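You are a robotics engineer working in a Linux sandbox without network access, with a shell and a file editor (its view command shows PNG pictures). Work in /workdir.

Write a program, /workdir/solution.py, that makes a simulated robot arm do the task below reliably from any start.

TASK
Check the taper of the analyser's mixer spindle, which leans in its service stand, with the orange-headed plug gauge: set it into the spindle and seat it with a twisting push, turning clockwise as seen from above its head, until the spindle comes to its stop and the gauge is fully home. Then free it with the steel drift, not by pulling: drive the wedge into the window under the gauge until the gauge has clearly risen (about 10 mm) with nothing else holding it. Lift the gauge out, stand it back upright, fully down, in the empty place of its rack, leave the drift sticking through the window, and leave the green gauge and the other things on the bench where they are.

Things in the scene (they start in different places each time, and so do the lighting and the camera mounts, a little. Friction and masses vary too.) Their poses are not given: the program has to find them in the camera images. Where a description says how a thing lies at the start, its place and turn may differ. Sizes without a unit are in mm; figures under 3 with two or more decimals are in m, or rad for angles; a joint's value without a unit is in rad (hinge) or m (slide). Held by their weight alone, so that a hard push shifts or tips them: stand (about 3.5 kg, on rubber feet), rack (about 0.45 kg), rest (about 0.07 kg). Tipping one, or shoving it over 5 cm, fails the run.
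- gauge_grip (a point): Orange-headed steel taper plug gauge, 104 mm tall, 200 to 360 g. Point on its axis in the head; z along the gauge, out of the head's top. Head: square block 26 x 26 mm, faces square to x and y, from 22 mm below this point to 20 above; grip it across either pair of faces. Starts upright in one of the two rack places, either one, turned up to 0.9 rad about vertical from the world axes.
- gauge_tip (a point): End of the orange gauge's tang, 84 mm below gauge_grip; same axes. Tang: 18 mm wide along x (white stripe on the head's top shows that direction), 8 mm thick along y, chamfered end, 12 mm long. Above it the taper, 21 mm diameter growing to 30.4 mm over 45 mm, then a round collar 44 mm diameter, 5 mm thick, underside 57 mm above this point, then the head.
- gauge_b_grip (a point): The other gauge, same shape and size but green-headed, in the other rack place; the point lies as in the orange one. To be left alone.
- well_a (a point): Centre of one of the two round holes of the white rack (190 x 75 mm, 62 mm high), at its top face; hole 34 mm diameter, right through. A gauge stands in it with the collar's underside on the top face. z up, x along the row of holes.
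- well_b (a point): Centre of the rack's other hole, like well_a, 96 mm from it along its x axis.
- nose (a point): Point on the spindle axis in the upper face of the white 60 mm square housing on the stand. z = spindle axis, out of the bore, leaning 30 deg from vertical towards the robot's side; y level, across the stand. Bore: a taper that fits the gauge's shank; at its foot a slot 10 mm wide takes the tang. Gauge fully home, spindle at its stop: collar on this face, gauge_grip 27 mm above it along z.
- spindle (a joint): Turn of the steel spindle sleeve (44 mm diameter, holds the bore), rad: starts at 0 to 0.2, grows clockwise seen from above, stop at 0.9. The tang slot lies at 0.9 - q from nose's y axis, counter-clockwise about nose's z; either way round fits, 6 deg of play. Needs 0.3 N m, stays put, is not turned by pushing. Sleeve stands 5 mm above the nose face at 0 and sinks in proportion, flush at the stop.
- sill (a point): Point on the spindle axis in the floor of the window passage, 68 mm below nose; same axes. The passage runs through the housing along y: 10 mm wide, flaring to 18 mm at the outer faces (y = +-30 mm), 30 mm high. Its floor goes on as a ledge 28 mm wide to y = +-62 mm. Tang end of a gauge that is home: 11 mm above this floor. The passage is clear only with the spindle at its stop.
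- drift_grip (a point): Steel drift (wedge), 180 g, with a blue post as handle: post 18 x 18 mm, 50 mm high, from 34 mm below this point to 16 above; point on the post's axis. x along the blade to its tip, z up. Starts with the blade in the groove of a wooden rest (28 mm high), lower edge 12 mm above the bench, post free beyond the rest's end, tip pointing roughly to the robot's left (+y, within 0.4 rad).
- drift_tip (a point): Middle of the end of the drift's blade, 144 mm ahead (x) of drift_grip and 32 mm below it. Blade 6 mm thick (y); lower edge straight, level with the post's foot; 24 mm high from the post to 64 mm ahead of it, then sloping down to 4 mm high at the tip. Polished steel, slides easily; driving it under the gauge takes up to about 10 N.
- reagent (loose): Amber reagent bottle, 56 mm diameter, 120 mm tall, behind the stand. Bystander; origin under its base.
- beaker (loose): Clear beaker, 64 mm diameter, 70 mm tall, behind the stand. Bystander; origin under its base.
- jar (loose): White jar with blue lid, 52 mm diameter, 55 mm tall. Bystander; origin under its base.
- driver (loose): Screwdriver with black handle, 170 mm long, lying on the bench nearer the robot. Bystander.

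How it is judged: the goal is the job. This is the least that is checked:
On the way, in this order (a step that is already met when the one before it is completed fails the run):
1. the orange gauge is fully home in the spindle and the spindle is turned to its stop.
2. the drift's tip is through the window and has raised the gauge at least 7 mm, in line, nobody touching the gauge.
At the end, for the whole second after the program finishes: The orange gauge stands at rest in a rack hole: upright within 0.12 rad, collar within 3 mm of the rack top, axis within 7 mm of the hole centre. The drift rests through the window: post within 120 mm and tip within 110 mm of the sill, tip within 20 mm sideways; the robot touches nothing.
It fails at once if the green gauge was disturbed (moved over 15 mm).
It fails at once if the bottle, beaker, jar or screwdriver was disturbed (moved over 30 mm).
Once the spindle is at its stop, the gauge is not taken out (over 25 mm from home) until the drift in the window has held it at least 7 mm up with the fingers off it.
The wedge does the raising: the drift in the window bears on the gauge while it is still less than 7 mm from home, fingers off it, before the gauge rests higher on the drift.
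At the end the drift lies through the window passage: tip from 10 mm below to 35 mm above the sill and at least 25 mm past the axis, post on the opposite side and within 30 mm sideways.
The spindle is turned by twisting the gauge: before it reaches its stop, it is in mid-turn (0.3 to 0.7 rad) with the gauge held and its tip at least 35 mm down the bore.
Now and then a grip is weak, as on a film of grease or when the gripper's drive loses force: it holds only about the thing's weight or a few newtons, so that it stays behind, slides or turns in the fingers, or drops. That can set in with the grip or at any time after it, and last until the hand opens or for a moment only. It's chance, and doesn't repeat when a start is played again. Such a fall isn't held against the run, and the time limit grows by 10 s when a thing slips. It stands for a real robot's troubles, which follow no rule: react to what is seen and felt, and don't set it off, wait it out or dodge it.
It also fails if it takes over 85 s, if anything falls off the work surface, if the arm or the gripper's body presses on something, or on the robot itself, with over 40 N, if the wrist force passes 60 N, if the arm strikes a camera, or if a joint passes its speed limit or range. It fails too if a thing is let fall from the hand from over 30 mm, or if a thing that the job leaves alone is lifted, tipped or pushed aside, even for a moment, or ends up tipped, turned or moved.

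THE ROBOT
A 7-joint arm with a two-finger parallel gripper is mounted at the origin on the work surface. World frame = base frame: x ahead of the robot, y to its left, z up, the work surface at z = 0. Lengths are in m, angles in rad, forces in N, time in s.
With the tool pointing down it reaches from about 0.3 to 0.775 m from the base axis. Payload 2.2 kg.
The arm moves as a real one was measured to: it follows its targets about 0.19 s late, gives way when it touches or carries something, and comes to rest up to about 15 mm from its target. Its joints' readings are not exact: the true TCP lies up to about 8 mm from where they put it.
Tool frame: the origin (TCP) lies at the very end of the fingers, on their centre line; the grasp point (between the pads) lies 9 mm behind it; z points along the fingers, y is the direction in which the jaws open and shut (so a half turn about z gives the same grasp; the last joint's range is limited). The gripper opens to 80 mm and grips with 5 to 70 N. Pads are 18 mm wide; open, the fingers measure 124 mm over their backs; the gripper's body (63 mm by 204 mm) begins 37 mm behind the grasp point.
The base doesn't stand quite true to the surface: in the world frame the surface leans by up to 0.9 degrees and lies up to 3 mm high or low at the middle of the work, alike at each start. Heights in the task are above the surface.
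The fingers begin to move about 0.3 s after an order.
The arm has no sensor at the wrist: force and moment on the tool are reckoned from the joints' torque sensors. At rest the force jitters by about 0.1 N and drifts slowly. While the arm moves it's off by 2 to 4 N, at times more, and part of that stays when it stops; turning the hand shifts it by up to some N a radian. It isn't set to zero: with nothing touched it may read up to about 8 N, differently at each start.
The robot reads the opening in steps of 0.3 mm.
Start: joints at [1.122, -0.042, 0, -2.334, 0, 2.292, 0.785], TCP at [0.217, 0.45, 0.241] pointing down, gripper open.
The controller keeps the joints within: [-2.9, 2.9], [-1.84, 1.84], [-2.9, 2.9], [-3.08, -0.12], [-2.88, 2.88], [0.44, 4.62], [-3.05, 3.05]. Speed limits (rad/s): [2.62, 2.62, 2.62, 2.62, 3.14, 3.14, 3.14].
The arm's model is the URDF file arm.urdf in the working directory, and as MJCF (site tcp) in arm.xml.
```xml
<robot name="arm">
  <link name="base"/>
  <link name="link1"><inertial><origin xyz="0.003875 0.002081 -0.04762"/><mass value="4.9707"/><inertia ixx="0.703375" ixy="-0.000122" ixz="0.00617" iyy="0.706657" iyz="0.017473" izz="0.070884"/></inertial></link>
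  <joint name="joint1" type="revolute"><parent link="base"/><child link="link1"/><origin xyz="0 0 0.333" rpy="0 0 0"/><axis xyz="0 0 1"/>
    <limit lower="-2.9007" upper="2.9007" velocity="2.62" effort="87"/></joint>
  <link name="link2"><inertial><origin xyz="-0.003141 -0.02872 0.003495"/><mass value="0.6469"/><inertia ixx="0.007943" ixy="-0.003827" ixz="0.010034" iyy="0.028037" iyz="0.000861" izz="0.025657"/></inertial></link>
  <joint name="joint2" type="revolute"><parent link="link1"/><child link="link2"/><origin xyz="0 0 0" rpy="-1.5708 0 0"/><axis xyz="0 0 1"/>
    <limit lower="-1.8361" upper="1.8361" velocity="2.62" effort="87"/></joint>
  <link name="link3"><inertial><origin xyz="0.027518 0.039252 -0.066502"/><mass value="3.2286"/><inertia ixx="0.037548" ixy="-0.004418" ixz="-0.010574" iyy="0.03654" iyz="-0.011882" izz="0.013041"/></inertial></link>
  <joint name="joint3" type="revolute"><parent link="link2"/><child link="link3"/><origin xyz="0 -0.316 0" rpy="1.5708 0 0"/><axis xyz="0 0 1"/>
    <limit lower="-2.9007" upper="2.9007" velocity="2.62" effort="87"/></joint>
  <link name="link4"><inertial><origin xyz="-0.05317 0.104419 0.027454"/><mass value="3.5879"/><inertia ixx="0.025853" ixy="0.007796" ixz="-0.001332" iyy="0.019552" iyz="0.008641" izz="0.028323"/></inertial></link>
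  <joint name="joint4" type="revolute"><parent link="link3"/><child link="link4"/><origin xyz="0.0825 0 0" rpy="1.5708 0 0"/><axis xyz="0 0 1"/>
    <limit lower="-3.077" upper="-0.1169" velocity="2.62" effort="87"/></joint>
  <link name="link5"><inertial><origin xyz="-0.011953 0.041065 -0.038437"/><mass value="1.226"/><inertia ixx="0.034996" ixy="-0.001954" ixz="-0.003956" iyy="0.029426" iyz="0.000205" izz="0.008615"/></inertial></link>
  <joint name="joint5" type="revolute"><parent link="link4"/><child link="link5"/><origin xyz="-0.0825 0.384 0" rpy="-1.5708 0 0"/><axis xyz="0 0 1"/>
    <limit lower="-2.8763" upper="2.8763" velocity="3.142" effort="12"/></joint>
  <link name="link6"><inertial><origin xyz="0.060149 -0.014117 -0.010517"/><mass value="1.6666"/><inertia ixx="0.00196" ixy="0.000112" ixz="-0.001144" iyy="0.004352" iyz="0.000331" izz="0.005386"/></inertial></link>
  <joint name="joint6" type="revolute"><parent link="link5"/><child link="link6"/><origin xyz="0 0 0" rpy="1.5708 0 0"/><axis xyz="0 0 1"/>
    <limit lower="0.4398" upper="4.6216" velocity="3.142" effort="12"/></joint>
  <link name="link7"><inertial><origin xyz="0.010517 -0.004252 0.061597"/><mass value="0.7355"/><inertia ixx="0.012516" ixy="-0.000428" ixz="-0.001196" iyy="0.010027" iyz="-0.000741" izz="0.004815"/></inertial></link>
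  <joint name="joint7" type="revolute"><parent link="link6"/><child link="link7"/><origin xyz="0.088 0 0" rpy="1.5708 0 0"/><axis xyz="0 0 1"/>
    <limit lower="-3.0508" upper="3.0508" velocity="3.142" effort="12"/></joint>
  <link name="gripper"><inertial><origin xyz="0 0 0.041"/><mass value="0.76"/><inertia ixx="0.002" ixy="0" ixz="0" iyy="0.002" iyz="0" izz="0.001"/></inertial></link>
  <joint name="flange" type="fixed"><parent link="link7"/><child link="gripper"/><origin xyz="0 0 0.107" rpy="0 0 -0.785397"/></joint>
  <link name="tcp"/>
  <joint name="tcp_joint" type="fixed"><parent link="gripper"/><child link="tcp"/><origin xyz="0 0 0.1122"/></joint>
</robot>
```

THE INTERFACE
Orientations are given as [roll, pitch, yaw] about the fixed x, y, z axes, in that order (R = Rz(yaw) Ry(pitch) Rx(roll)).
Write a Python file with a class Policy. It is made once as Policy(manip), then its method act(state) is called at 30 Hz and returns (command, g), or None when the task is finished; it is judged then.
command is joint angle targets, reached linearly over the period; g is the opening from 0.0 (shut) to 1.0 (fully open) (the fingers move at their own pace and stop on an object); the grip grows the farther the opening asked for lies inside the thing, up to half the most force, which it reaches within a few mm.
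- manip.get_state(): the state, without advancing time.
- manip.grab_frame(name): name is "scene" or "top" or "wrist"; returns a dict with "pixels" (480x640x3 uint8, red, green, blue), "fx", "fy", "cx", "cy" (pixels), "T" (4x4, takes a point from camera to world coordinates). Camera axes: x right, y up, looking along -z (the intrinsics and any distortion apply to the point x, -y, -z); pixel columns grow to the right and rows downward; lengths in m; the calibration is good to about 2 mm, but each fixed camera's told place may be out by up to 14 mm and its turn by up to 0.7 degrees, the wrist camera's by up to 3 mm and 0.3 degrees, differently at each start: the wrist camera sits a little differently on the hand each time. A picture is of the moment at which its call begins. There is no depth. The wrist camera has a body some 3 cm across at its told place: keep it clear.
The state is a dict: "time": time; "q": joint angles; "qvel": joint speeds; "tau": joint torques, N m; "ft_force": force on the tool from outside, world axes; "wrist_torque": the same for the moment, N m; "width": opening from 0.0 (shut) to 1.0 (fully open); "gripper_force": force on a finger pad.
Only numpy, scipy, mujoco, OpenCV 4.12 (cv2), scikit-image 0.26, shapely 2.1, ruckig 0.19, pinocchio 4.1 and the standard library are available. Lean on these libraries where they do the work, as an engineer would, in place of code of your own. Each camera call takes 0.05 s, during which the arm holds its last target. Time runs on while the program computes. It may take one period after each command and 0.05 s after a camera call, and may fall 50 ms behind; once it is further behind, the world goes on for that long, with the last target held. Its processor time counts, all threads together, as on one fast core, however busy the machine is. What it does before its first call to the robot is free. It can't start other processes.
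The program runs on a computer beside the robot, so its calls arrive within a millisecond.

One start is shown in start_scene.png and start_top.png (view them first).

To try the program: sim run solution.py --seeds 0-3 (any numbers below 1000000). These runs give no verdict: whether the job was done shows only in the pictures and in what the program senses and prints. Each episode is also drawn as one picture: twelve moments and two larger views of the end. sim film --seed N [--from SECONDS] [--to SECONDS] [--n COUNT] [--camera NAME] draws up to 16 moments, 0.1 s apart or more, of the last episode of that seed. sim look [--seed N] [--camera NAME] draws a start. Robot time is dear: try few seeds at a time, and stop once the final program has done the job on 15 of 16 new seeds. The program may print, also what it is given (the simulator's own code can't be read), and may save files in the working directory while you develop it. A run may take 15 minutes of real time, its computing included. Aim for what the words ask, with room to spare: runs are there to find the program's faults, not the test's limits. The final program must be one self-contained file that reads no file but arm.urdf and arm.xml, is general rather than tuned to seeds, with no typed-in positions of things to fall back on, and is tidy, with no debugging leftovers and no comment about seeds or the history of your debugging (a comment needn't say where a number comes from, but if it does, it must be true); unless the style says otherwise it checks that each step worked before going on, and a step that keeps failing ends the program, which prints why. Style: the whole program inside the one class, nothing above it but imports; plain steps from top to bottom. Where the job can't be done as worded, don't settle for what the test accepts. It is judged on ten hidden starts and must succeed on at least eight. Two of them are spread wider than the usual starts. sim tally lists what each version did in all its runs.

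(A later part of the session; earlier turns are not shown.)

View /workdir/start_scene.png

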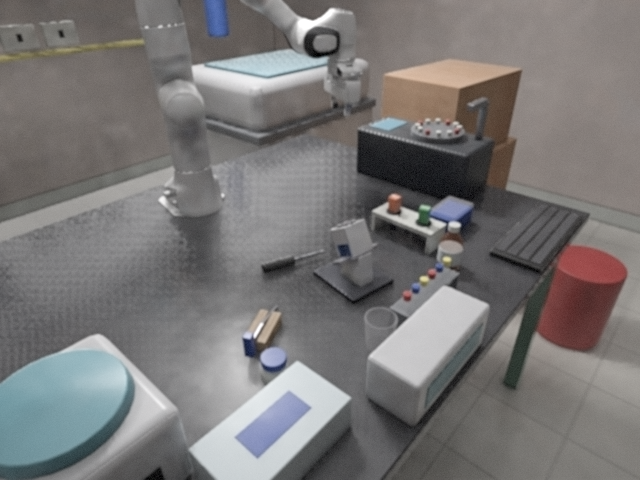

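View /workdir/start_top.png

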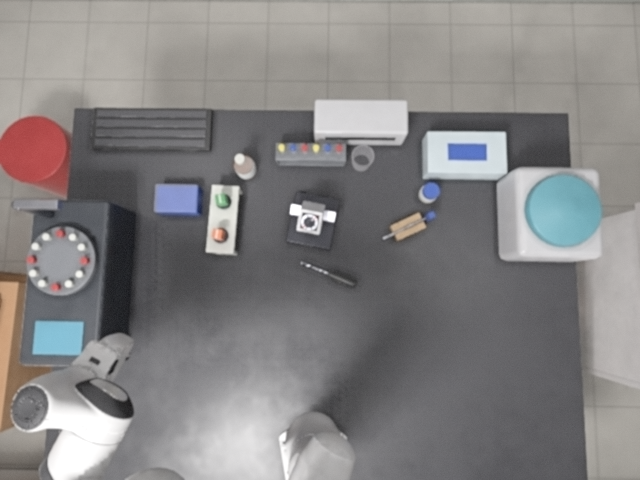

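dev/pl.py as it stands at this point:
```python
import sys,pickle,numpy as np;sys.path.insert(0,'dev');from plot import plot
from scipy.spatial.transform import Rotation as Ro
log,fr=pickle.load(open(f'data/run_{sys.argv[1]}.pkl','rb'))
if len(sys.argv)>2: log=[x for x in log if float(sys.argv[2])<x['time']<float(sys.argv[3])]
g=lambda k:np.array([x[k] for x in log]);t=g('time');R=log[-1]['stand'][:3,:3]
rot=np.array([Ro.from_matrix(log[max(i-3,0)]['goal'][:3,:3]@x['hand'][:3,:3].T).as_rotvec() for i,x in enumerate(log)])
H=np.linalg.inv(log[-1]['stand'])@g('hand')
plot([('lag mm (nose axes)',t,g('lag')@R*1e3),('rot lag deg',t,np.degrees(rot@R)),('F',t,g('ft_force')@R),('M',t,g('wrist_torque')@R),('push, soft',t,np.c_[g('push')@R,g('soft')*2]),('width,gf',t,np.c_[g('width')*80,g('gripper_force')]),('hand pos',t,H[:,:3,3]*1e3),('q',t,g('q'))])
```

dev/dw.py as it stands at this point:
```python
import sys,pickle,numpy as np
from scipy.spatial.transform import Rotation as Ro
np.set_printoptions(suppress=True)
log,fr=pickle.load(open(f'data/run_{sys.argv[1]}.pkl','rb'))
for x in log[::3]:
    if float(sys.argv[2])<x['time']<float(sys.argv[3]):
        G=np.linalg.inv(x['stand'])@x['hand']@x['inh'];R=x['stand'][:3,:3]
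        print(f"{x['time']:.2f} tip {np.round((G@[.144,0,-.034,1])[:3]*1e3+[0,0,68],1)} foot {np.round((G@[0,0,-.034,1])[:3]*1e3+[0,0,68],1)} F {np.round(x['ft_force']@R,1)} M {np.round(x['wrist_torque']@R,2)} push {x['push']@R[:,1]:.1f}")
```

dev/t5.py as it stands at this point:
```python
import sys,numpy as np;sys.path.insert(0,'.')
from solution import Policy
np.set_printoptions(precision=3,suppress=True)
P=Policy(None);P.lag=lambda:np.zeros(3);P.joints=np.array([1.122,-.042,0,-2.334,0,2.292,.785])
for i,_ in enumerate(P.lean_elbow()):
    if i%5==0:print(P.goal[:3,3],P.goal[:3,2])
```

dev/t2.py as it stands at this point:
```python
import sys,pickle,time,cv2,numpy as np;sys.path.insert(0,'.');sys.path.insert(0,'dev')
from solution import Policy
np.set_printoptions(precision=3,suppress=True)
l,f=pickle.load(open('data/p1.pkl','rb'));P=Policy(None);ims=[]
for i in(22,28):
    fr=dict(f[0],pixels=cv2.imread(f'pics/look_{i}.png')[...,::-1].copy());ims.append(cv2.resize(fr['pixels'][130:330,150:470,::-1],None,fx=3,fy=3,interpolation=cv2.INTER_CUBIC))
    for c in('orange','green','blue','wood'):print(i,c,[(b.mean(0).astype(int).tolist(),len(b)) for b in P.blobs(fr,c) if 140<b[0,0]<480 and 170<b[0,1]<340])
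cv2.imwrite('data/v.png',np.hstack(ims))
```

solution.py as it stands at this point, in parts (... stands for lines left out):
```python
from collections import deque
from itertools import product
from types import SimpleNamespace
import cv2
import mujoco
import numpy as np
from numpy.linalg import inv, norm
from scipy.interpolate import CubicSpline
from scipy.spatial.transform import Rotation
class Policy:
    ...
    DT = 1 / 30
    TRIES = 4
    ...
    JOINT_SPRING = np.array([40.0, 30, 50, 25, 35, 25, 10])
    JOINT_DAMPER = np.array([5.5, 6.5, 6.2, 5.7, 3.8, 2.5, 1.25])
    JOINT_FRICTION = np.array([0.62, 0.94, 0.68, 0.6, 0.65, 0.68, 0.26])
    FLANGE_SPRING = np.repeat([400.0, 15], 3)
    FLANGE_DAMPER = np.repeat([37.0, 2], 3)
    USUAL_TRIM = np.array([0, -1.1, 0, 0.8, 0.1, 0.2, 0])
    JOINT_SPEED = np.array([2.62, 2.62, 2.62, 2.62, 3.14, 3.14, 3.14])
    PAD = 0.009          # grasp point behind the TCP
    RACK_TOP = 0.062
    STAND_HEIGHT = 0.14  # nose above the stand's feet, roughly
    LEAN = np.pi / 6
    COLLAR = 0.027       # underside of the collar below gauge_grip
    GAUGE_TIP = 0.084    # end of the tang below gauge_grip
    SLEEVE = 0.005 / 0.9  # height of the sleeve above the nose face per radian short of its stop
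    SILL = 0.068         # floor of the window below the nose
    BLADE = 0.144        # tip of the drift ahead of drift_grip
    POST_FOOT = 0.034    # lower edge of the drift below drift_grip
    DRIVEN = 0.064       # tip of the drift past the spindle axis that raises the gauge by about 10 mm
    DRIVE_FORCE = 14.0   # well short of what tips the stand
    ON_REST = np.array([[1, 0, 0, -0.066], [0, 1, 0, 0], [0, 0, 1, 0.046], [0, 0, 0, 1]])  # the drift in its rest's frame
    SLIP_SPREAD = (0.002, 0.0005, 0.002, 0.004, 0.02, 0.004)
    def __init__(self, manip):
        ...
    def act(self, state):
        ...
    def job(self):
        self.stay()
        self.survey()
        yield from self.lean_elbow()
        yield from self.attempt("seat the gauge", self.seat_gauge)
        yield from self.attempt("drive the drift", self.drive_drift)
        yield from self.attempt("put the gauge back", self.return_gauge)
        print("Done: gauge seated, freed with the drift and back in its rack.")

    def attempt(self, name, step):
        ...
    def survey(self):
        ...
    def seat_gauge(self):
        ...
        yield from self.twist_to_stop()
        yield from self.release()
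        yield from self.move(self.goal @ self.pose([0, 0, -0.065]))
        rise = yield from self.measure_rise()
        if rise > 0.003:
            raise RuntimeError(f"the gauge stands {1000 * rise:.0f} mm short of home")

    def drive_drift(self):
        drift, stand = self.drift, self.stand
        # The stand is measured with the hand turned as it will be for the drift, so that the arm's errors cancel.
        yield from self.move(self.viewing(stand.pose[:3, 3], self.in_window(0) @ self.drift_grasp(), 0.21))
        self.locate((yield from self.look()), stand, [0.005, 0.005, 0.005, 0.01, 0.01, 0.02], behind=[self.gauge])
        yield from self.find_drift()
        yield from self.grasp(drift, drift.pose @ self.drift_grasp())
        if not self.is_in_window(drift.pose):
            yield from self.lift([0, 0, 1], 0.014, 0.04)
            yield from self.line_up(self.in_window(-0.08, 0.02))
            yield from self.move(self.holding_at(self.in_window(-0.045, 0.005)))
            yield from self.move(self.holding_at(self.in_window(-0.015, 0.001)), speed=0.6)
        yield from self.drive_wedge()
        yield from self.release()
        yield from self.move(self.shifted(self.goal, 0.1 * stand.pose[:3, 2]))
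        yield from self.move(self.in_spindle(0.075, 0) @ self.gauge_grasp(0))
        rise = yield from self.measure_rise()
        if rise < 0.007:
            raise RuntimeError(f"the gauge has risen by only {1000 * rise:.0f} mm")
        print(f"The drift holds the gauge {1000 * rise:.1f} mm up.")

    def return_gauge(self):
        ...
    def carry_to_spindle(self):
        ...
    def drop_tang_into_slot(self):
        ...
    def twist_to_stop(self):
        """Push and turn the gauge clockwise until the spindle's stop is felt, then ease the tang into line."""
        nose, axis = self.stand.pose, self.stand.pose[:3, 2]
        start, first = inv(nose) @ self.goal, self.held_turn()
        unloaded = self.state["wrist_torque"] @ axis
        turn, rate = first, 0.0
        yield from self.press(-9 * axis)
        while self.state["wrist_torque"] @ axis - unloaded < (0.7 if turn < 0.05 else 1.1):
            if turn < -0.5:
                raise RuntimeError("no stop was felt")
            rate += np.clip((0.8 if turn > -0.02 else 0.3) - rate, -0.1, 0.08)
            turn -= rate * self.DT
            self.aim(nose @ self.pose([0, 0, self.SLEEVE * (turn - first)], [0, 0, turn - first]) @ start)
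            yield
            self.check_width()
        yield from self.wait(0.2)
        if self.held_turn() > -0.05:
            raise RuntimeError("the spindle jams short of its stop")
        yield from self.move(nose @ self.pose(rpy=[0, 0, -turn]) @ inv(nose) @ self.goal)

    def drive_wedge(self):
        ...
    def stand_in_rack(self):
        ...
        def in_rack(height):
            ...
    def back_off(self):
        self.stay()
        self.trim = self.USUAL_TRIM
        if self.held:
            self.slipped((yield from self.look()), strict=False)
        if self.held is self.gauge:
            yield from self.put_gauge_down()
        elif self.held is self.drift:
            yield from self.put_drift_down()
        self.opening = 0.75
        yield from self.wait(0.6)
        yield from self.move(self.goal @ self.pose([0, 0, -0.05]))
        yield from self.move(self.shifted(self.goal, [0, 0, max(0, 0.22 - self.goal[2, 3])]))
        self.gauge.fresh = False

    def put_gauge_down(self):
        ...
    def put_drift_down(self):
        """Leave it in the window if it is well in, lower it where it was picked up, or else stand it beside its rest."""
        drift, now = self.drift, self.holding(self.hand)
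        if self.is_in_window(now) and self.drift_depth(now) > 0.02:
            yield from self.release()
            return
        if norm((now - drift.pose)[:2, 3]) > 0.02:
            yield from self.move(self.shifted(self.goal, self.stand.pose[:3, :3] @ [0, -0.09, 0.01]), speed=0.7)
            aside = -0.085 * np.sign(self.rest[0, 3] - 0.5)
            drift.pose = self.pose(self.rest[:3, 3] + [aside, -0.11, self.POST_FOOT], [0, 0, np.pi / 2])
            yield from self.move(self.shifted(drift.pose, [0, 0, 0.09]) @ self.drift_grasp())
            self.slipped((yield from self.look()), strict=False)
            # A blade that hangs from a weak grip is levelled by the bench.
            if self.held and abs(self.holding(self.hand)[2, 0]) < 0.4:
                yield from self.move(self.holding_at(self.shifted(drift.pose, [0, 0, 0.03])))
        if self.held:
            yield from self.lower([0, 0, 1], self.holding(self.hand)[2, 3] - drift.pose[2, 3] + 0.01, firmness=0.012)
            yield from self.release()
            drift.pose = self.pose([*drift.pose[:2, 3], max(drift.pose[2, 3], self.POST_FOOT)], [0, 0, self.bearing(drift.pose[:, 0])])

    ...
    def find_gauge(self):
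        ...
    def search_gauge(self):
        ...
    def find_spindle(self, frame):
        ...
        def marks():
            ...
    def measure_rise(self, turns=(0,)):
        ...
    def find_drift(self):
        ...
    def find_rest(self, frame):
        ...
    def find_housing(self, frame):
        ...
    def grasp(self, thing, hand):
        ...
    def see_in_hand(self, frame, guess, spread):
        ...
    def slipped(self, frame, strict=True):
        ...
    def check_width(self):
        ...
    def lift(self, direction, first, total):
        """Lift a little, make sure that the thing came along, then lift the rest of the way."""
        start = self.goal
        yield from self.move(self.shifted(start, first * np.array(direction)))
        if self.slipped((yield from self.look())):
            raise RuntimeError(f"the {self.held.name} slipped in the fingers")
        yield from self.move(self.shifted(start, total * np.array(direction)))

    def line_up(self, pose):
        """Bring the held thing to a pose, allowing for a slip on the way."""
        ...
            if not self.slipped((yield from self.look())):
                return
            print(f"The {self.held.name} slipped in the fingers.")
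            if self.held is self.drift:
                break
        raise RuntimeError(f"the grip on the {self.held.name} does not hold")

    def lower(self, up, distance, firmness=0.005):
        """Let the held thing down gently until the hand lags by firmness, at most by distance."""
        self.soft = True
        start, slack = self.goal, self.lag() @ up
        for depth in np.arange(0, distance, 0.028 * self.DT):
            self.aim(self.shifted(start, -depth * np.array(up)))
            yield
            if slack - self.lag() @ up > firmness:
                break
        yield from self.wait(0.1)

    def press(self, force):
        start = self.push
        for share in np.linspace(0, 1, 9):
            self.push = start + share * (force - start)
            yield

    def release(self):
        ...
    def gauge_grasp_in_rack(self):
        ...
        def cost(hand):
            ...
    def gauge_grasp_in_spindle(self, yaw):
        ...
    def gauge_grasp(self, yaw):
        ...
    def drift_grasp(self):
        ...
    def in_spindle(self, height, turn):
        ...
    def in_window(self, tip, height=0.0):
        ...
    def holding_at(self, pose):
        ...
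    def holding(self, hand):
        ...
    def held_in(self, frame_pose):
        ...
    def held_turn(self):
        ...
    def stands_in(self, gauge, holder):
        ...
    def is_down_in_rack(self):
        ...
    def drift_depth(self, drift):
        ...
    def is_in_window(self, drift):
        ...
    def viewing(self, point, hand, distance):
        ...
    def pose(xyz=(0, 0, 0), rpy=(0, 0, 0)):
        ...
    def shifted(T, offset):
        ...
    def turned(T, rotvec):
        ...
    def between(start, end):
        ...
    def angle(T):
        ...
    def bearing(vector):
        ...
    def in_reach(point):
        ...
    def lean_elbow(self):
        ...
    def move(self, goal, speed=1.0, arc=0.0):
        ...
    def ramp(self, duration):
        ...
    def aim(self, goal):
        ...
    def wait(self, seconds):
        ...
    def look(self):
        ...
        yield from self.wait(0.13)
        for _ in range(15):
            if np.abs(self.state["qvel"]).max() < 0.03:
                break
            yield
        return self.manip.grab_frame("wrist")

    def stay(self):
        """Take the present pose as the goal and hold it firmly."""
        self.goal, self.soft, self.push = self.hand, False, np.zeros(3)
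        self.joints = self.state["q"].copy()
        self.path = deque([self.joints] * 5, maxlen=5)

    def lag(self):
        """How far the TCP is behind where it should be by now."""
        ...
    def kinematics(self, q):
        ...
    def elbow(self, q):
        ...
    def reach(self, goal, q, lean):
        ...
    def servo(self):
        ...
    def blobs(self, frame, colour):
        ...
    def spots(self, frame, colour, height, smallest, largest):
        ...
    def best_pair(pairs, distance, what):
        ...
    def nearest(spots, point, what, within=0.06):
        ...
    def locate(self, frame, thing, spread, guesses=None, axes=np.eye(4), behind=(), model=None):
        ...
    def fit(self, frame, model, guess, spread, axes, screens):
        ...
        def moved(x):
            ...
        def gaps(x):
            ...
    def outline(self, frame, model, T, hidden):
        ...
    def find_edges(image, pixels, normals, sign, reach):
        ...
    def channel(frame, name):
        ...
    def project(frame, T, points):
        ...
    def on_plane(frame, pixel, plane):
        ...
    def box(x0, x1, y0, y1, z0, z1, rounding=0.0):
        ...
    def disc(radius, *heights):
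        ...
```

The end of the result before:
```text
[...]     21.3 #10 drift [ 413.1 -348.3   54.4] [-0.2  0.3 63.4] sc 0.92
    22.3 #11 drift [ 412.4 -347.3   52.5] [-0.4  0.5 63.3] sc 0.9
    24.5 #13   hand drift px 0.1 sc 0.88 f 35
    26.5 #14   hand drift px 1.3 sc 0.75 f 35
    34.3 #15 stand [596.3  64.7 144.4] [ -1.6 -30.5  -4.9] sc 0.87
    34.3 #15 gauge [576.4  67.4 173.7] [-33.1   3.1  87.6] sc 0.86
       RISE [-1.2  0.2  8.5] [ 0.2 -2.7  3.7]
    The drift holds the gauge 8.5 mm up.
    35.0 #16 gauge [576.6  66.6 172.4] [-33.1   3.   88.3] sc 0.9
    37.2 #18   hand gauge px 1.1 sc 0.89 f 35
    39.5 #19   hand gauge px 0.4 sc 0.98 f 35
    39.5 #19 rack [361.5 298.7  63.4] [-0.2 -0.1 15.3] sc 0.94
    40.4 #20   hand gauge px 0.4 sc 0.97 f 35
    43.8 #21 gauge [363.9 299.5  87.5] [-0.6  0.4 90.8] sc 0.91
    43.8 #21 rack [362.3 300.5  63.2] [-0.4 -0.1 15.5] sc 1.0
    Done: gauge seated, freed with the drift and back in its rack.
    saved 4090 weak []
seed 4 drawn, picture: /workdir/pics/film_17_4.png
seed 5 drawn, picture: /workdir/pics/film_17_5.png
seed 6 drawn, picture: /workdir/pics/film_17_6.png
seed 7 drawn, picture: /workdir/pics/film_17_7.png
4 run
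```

```bash
cd /workdir; python3 dev/pl.py 4090 8 45; python3 dev/dw.py 4090 29 32 | cut -c1-125; sim tally
```

View /workdir/data/v.png

View /workdir/pics/film_17_4.png

```text
29.10 tip [-1.1 22.8 -0.7] foot [  -0.4 -121.2   -0. ] F [-1.5 -5.2  0.1] M [-1.06  1.07  0.65] push 1.4
29.20 tip [-1.  25.  -0.6] foot [  -0.4 -119.     0. ] F [-1.5 -5.2 -0.1] M [-1.1   1.1   0.66] push 2.3
29.30 tip [-1.  28.8 -0.5] foot [  -0.5 -115.2   -0.2] F [-1.4 -5.7  0.6] M [-1.08  1.08  0.64] push 3.4
29.40 tip [-1.1 34.6 -0.3] foot [  -0.7 -109.4   -0.5] F [-0.8 -5.7 -0.6] M [-1.19  0.92  0.56] push 4.0
29.50 tip [-1.3 41.4 -0. ] foot [  -0.9 -102.6   -0.8] F [-0.1 -3.9 -0.8] M [-1.09  0.84  0.43] push 3.9
29.60 tip [-1.7 47.6  0. ] foot [ -1.2 -96.4  -1. ] F [-1.  -4.8 -0.4] M [-1.11  0.94  0.55] push 3.1
29.70 tip [-1.9 52.1 -0.1] foot [ -1.3 -91.9  -1.1] F [-1.9 -4.7 -0.4] M [-1.07  1.03  0.64] push 1.9
29.80 tip [-1.6 53.5 -0.6] foot [ -1.1 -90.5  -1. ] F [-2.3 -6.2 -0.2] M [-1.18  1.15  0.73] push 0.9
29.90 tip [-1.5 53.3 -1. ] foot [ -1.  -90.7  -0.9] F [-2.8 -6.  -0. ] M [-1.03  1.24  0.81] push 0.7
30.00 tip [-1.4 53.4 -1.3] foot [ -0.9 -90.6  -0.9] F [-2.7 -6.9  0.7] M [-1.07  1.28  0.83] push 1.4
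30.10 tip [-1.2 53.9 -1.6] foot [ -0.8 -90.1  -0.8] F [-3.  -8.2  0.5] M [-1.33  1.28  0.81] push 2.9
30.20 tip [-0.9 54.8 -1.9] foot [ -0.6 -89.2  -0.8] F [ -2.8 -10.    0.4] M [-1.66  1.25  0.75] push 4.9
30.30 tip [-1. 55. -2.] foot [ -0.8 -89.   -0.9] F [ -2.1 -10.9   0.5] M [-1.72  1.13  0.65] push 7.2
30.40 tip [-1.3 55.6 -2. ] foot [ -1.  -88.4  -1. ] F [ -1.1 -11.8  -0.5] M [-1.98  0.91  0.49] push 9.3
30.50 tip [-1.8 56.7 -2. ] foot [ -1.2 -87.3  -1.2] F [ -0.4 -13.3  -1.6] M [-2.41  0.81  0.37] push 11.1
30.60 tip [-2.1 57.9 -2.1] foot [ -1.4 -86.1  -1.4] F [ -0.6 -14.9  -2.2] M [-2.74  0.79  0.38] push 12.7
30.70 tip [-2.5 59.1 -2.1] foot [ -1.6 -84.9  -1.7] F [ -1.  -15.1  -1.7] M [-2.89  0.9   0.45] push 14.0
30.80 tip [-2.6 60.  -2.1] foot [ -1.6 -84.   -1.8] F [ -1.2 -16.2  -2. ] M [-3.08  0.92  0.48] push 14.0
30.90 tip [-2.7 60.5 -2. ] foot [ -1.6 -83.5  -1.8] F [ -0.9 -17.2  -0.8] M [-3.2   0.87  0.46] push 14.0
31.00 tip [-2.7 60.5 -2. ] foot [ -1.6 -83.5  -1.8] F [ -1.1 -17.6  -0.8] M [-3.2   0.88  0.46] push 14.0
31.10 tip [-2.7 60.5 -2. ] foot [ -1.6 -83.5  -1.8] F [ -0.9 -17.4  -0.9] M [-3.21  0.87  0.45] push 14.0
31.20 tip [-2.7 60.5 -2. ] foot [ -1.6 -83.5  -1.8] F [ -1.  -17.5  -0.7] M [-3.22  0.86  0.45] push 14.0
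31.30 tip [-2.7 60.5 -2. ] foot [ -1.6 -83.5  -1.8] F [ -0.9 -17.5  -0.8] M [-3.2   0.87  0.46] push 10.5
31.40 tip [-2.6 60.4 -2. ] foot [ -1.5 -83.6  -1.8] F [ -1.1 -16.6  -1.3] M [-3.1   0.93  0.49] push 5.2
31.50 tip [-2.5 59.9 -2. ] foot [ -1.5 -84.1  -1.7] F [ -1.8 -12.2  -4.9] M [-2.53  1.03  0.53] push 0.0
31.60 tip [-2.4 59.2 -2.2] foot [ -1.6 -84.8  -1.8] F [-1.  -6.9 -6.3] M [-1.61  0.88  0.45] push 0.0
31.70 tip [-2.6 58.8 -2.4] foot [ -1.7 -85.2  -1.9] F [ 0.2 -3.3 -4. ] M [-0.71  0.64  0.29] push 0.0
31.80 tip [-2.6 58.8 -2.4] foot [ -1.7 -85.2  -1.9] F [ 0.  -3.2 -4.3] M [-0.71  0.68  0.31] push 0.0
31.90 tip [-2.6 58.8 -2.4] foot [ -1.7 -85.2  -1.9] F [-0.8 -2.3  1.3] M [-0.54  0.85  0.44] push 0.0
version 1, dev/p0.py: 2 runs, on seeds 1-2; peak wrist force 0 N, highest fall 0 mm, largest shift of a thing to be left alone 0 mm
version 2, dev/p1.py: 1 runs, on seeds 2; peak wrist force 1 N, highest fall 0 mm, largest shift of a thing to be left alone 0 mm
version 3, dev/logged.py: 1 runs, on seeds 2; peak wrist force 6 N, highest fall 0 mm, largest shift of a thing to be left alone 0 mm
version 4, dev/logged.py: 1 runs, on seeds 2; peak wrist force 5 N, highest fall 0 mm, largest shift of a thing to be left alone 0 mm
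version 5, dev/logged.py: 1 runs, on seeds 2; peak wrist force 8 N, highest fall 0 mm, largest shift of a thing to be left alone 0 mm
version 6, dev/logged.py: 1 runs, on seeds 2; peak wrist force 17 N, highest fall 0 mm, largest shift of a thing to be left alone 0 mm
version 7, dev/logged.py: 1 runs, on seeds 2; peak wrist force 40 N, highest fall 0 mm, largest shift of a thing to be left alone 0 mm
version 8, dev/logged.py: 4 runs, on seeds 3-6; peak wrist force 19 N, highest fall 0 mm, largest shift of a thing to be left alone 0 mm
version 9, dev/logged.py: 1 runs, on seeds 6; peak wrist force 19 N, highest fall 0 mm, largest shift of a thing to be left alone 0 mm
version 10, dev/logged.py: 4 runs, on seeds 4-7; peak wrist force 25 N, highest fall 0 mm, largest shift of a thing to be left alone 1 mm
The program as it stands hasn't run.
```

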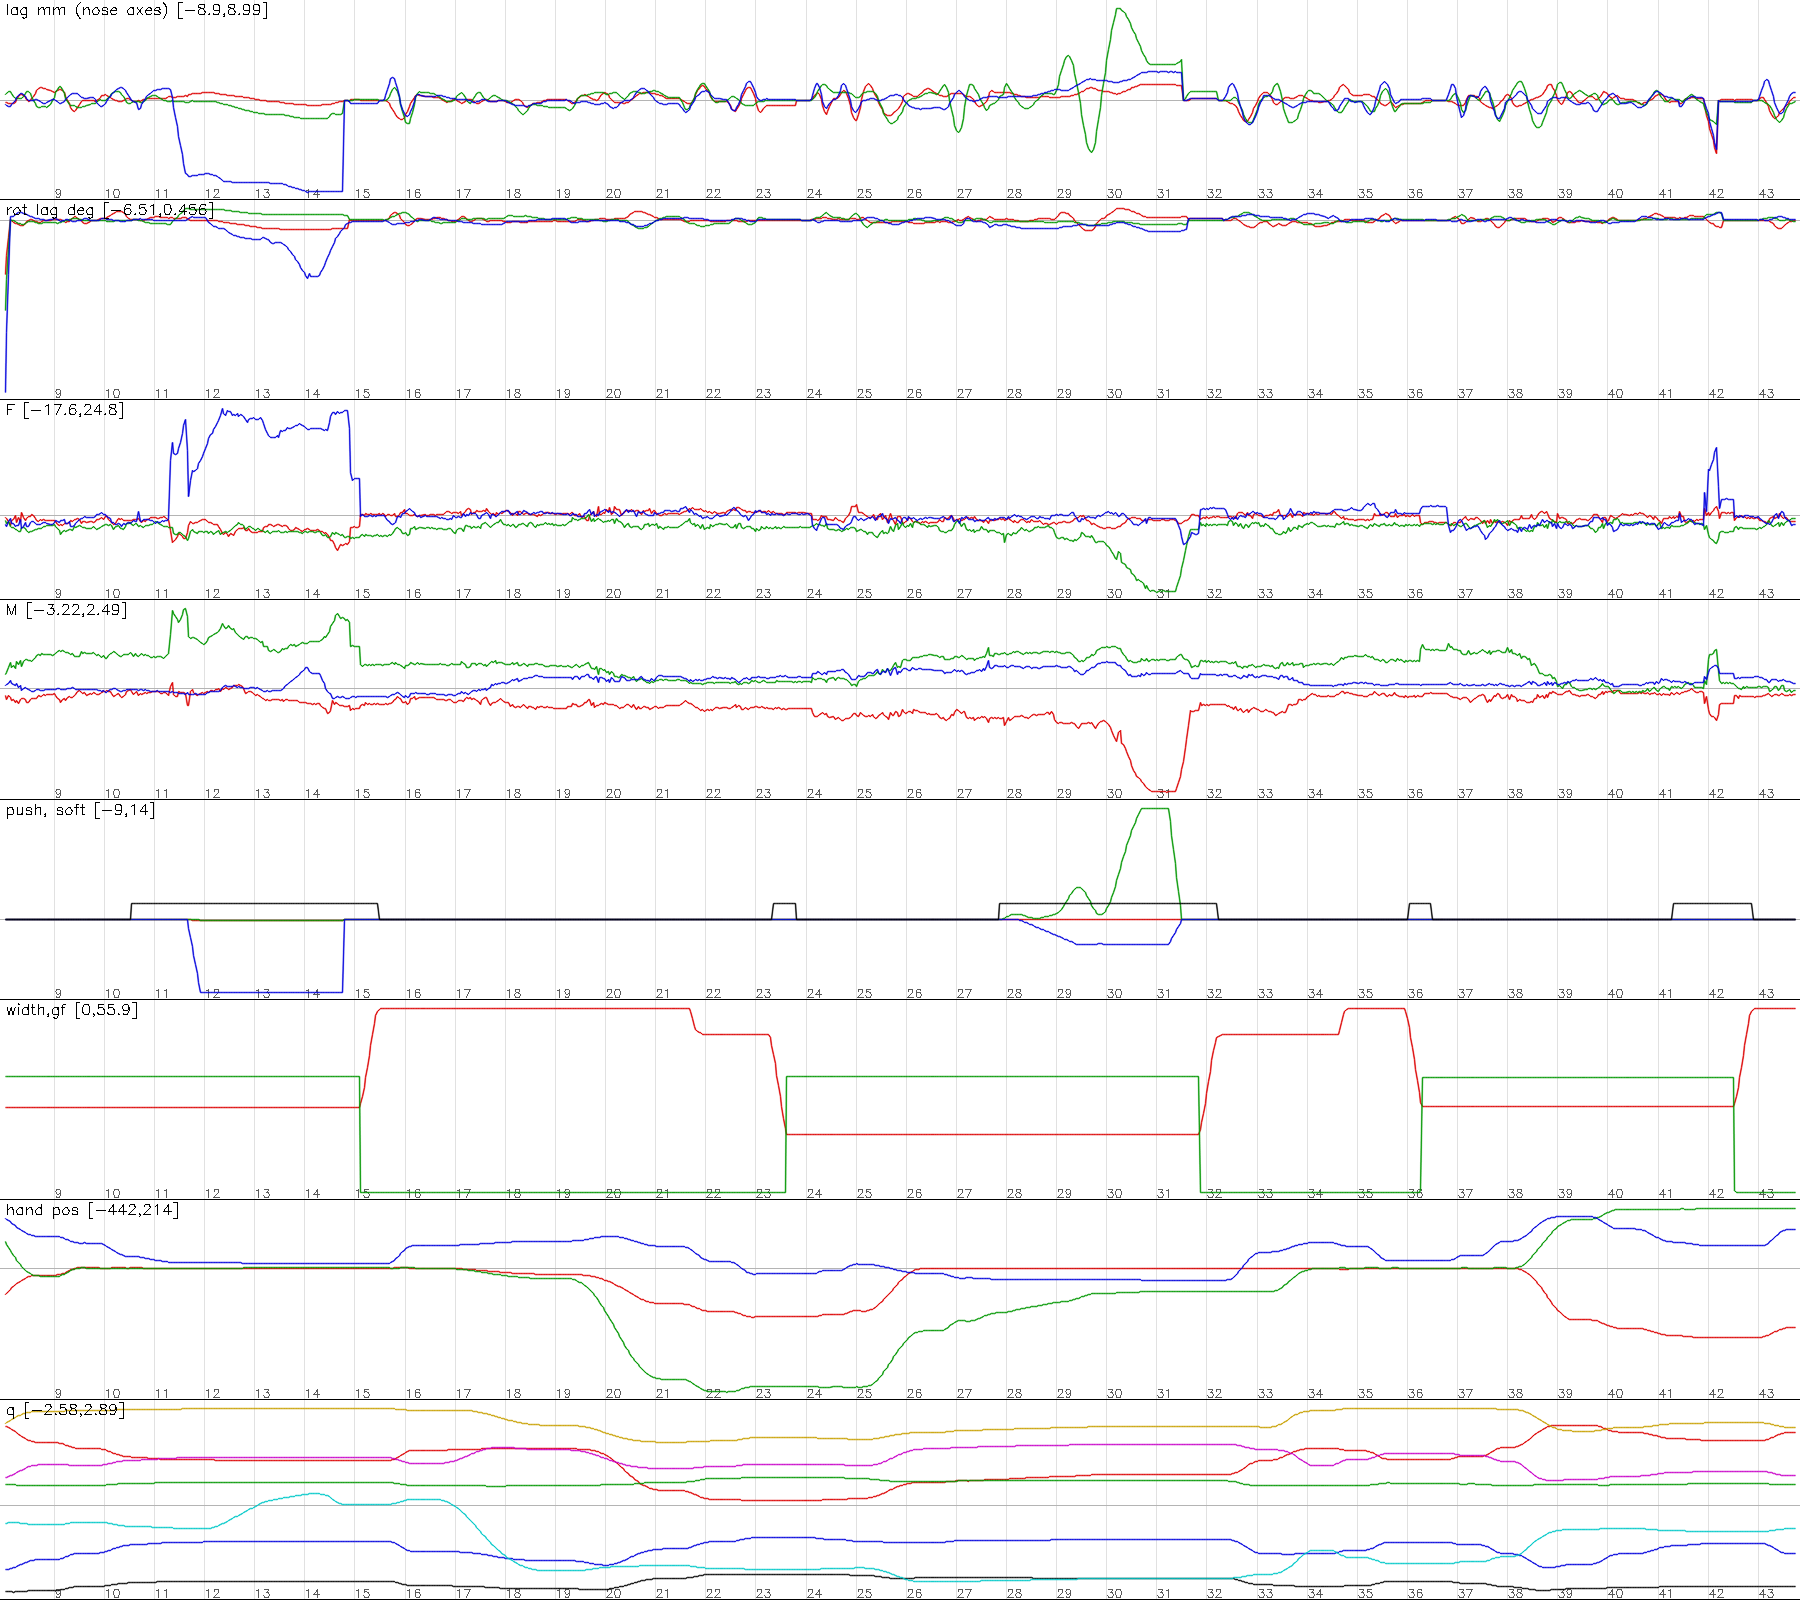

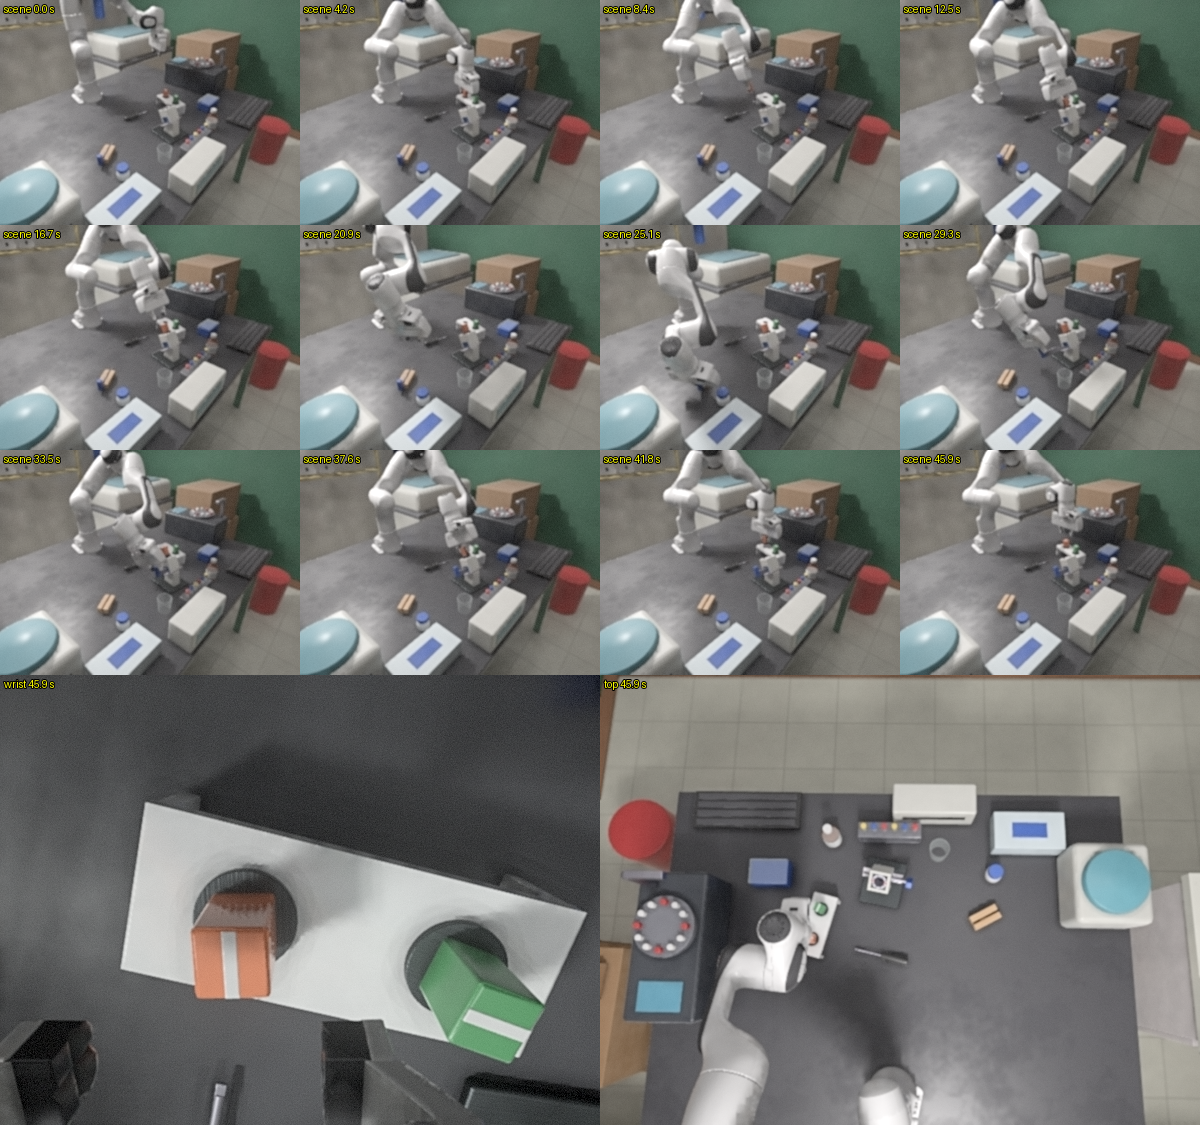

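```bash
cd /workdir; python3 - <<'E'
s=open('solution.py').read()
a=s.index("    def lower(self");b=s.index("    def press(self")
s=s[:a]+'''    def lower(self, up, distance):
        """Let the held thing down gently until it is felt to land, at most by distance."""
        self.soft = True
        start, slack, unloaded = self.goal, self.lag() @ up, self.state["ft_force"] @ up
        for depth in np.arange(0, distance, 0.024 * self.DT):
            self.aim(self.shifted(start, -depth * np.array(up)))
            yield
            if self.state["ft_force"] @ up - unloaded > 7 or slack - self.lag() @ up > 0.006:
                break
        self.stay(soft=True)
        yield from self.wait(0.1)

'''+s[b:]
s=s.replace(", firmness=0.012)",")")
s=s.replace('''    def stay(self):
        """Take the present pose as the goal and hold it firmly."""
        self.goal, self.soft, self.push = self.hand, False, np.zeros(3)''','''    def stay(self, soft=False):
        """Take the present pose as the goal."""
        self.goal, self.soft, self.push = self.hand, soft, np.zeros(3)''')
s=s.replace('''        self.stay()
        self.soft = True
        yield from self.wait(0.7)''','''        self.stay(soft=True)
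        yield from self.wait(0.7)''')
s=s.replace('''        yield from self.attempt("drive the drift"''','''        yield from self.attempt("find the window", self.find_window)
        yield from self.attempt("drive the drift"''')
a=s.index("    def drive_drift(self");b=s.index("        yield from self.find_drift()")
s=s[:a]+'''    def find_window(self):
        """Measure the stand with the hand turned as it will be for the drift, so that the arm's errors cancel."""
        yield from self.move(self.viewing(self.stand.pose[:3, 3], self.in_window(0) @ self.drift_grasp(), 0.21))
        self.locate((yield from self.look()), self.stand, [0.005, 0.005, 0.005, 0.01, 0.01, 0.02], behind=[self.gauge])

    def drive_drift(self):
        drift, stand = self.drift, self.stand
'''+s[b:]
s=s.replace('''        yield from self.move(self.shifted(start, total * np.array(direction)))
''','''        yield from self.move(self.shifted(start, total * np.array(direction)))
        if self.state["gripper_force"] < 30:
            raise RuntimeError(f"the grip on the {self.held.name} is weak")
''')
s=s.replace("self.press(-9 * axis)","self.press(-10 * axis)")
open('solution.py','w').write(s)
E
cat > dev/t5.py <<'E'
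import sys,pickle,numpy as np;sys.path.insert(0,'.')
from solution import Policy
from numpy.linalg import inv
P=Policy(None);l,f=pickle.load(open('data/p1.pkl','rb'));q0=l[0][0]['q'];P.mount=inv(P.kinematics(q0)[0])@f[2]['T'];P.lag=lambda:np.zeros(3)
P.joints=q0.copy();list(P.lean_elbow());P.stand.pose=P.pose([.6,.05,.14],[0,-np.pi/6,-.1])
list(P.move(P.viewing(P.stand.pose[:3,3],P.in_window(0)@P.drift_grasp(),.21)));j,g=P.joints,P.goal
def tr(W):
    P.joints,P.goal=j,g;n=0
    for i,G in enumerate(W):
        try:n+=len(list(P.move(G)))
        except RuntimeError:return f'  x{i}'
    return f'{n/30:4.1f}'
for yaw in(1.1,2.1):
  print('yaw',yaw)
  for y in(-.15,-.25,-.35,-.4,-.45,-.5):
    o=[]
    for x in(.28,.33,.4,.5,.55,.6,.63,.66,.7):
        D=P.pose([x,y,.046],[0,0,yaw]);H=D@P.drift_grasp()
        o.append(tr([P.viewing((D@[.05,0,0,1])[:3],H,.23),H@P.pose([0,0,-.05]),H,P.shifted(H,[0,0,.04]),P.in_window(-.08,.02)@P.drift_grasp()]))
    print(y,*o)
P.joints=q0.copy();list(P.lean_elbow());j,g=P.joints,P.goal
for y in(.1,.2,.3,.4,.45):
    o=[]
    for x in(.28,.33,.4,.5,.55,.6,.63,.66,.7):
        H=P.pose([x,y,.081],[np.pi,0,1.2])
        o.append(tr([P.viewing(H[:3,3],P.pose(rpy=[np.pi,0,1.57]),.21),H@P.pose([0,0,-.05]),H,P.shifted(H,[0,0,.14]),P.in_spindle(.1,.8)@P.gauge_grasp(-np.pi/2),P.pose([x,y-.035,.21],[np.pi,0,1.57])]))
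    print(y,*o)
E
python3 dev/t5.py
```

```text
yaw 1.1
-0.15  5.3  4.9  4.5  4.1  4.2  4.5  4.9  5.3  6.1
-0.25  5.3  5.1  4.7  4.5  4.6  5.2  5.6  6.2  7.0
-0.35  5.6  5.5  5.3  5.3  5.8  6.8  7.4  7.5  7.4
-0.4  6.0  5.8  5.7  6.1  6.9  7.8  7.8  7.7   x1
-0.45  6.4  6.2  6.2  7.4  8.1  8.1  8.0   x1   x0
-0.5  6.9  6.9  7.4  8.7  8.6   x1   x1   x0   x0
yaw 2.1
-0.15  5.2  4.9  4.5  4.3  4.8  5.6  6.2  6.8  6.9
-0.25  5.2  5.1  4.8  5.1  5.8  6.8  7.3  7.1   x1
-0.35  5.7  5.6  5.6  6.5  7.5  7.5   x1   x1   x0
-0.4  6.0  6.0  6.2  7.7  8.0   x1   x0   x0   x0
-0.45  6.5  6.6  7.2  8.3  8.4   x0   x0   x0   x0
-0.5  7.3  7.8  8.7  8.5   x0   x0   x0   x0   x0
0.1   x0  6.4  5.7  5.2  5.4  5.7  6.5  7.7  9.8
0.2   x0  6.5  5.6  5.1  5.2  5.7  6.8  8.3 10.3
0.3   x0  6.5  6.0  5.6  5.8  7.1  8.5 10.0 10.2
0.4  7.2  7.0  6.7  6.5  7.6 10.0 10.5 10.2   x3
0.45  7.5  7.3  7.0  7.4  9.6 10.7 10.4 18.5   x0
```

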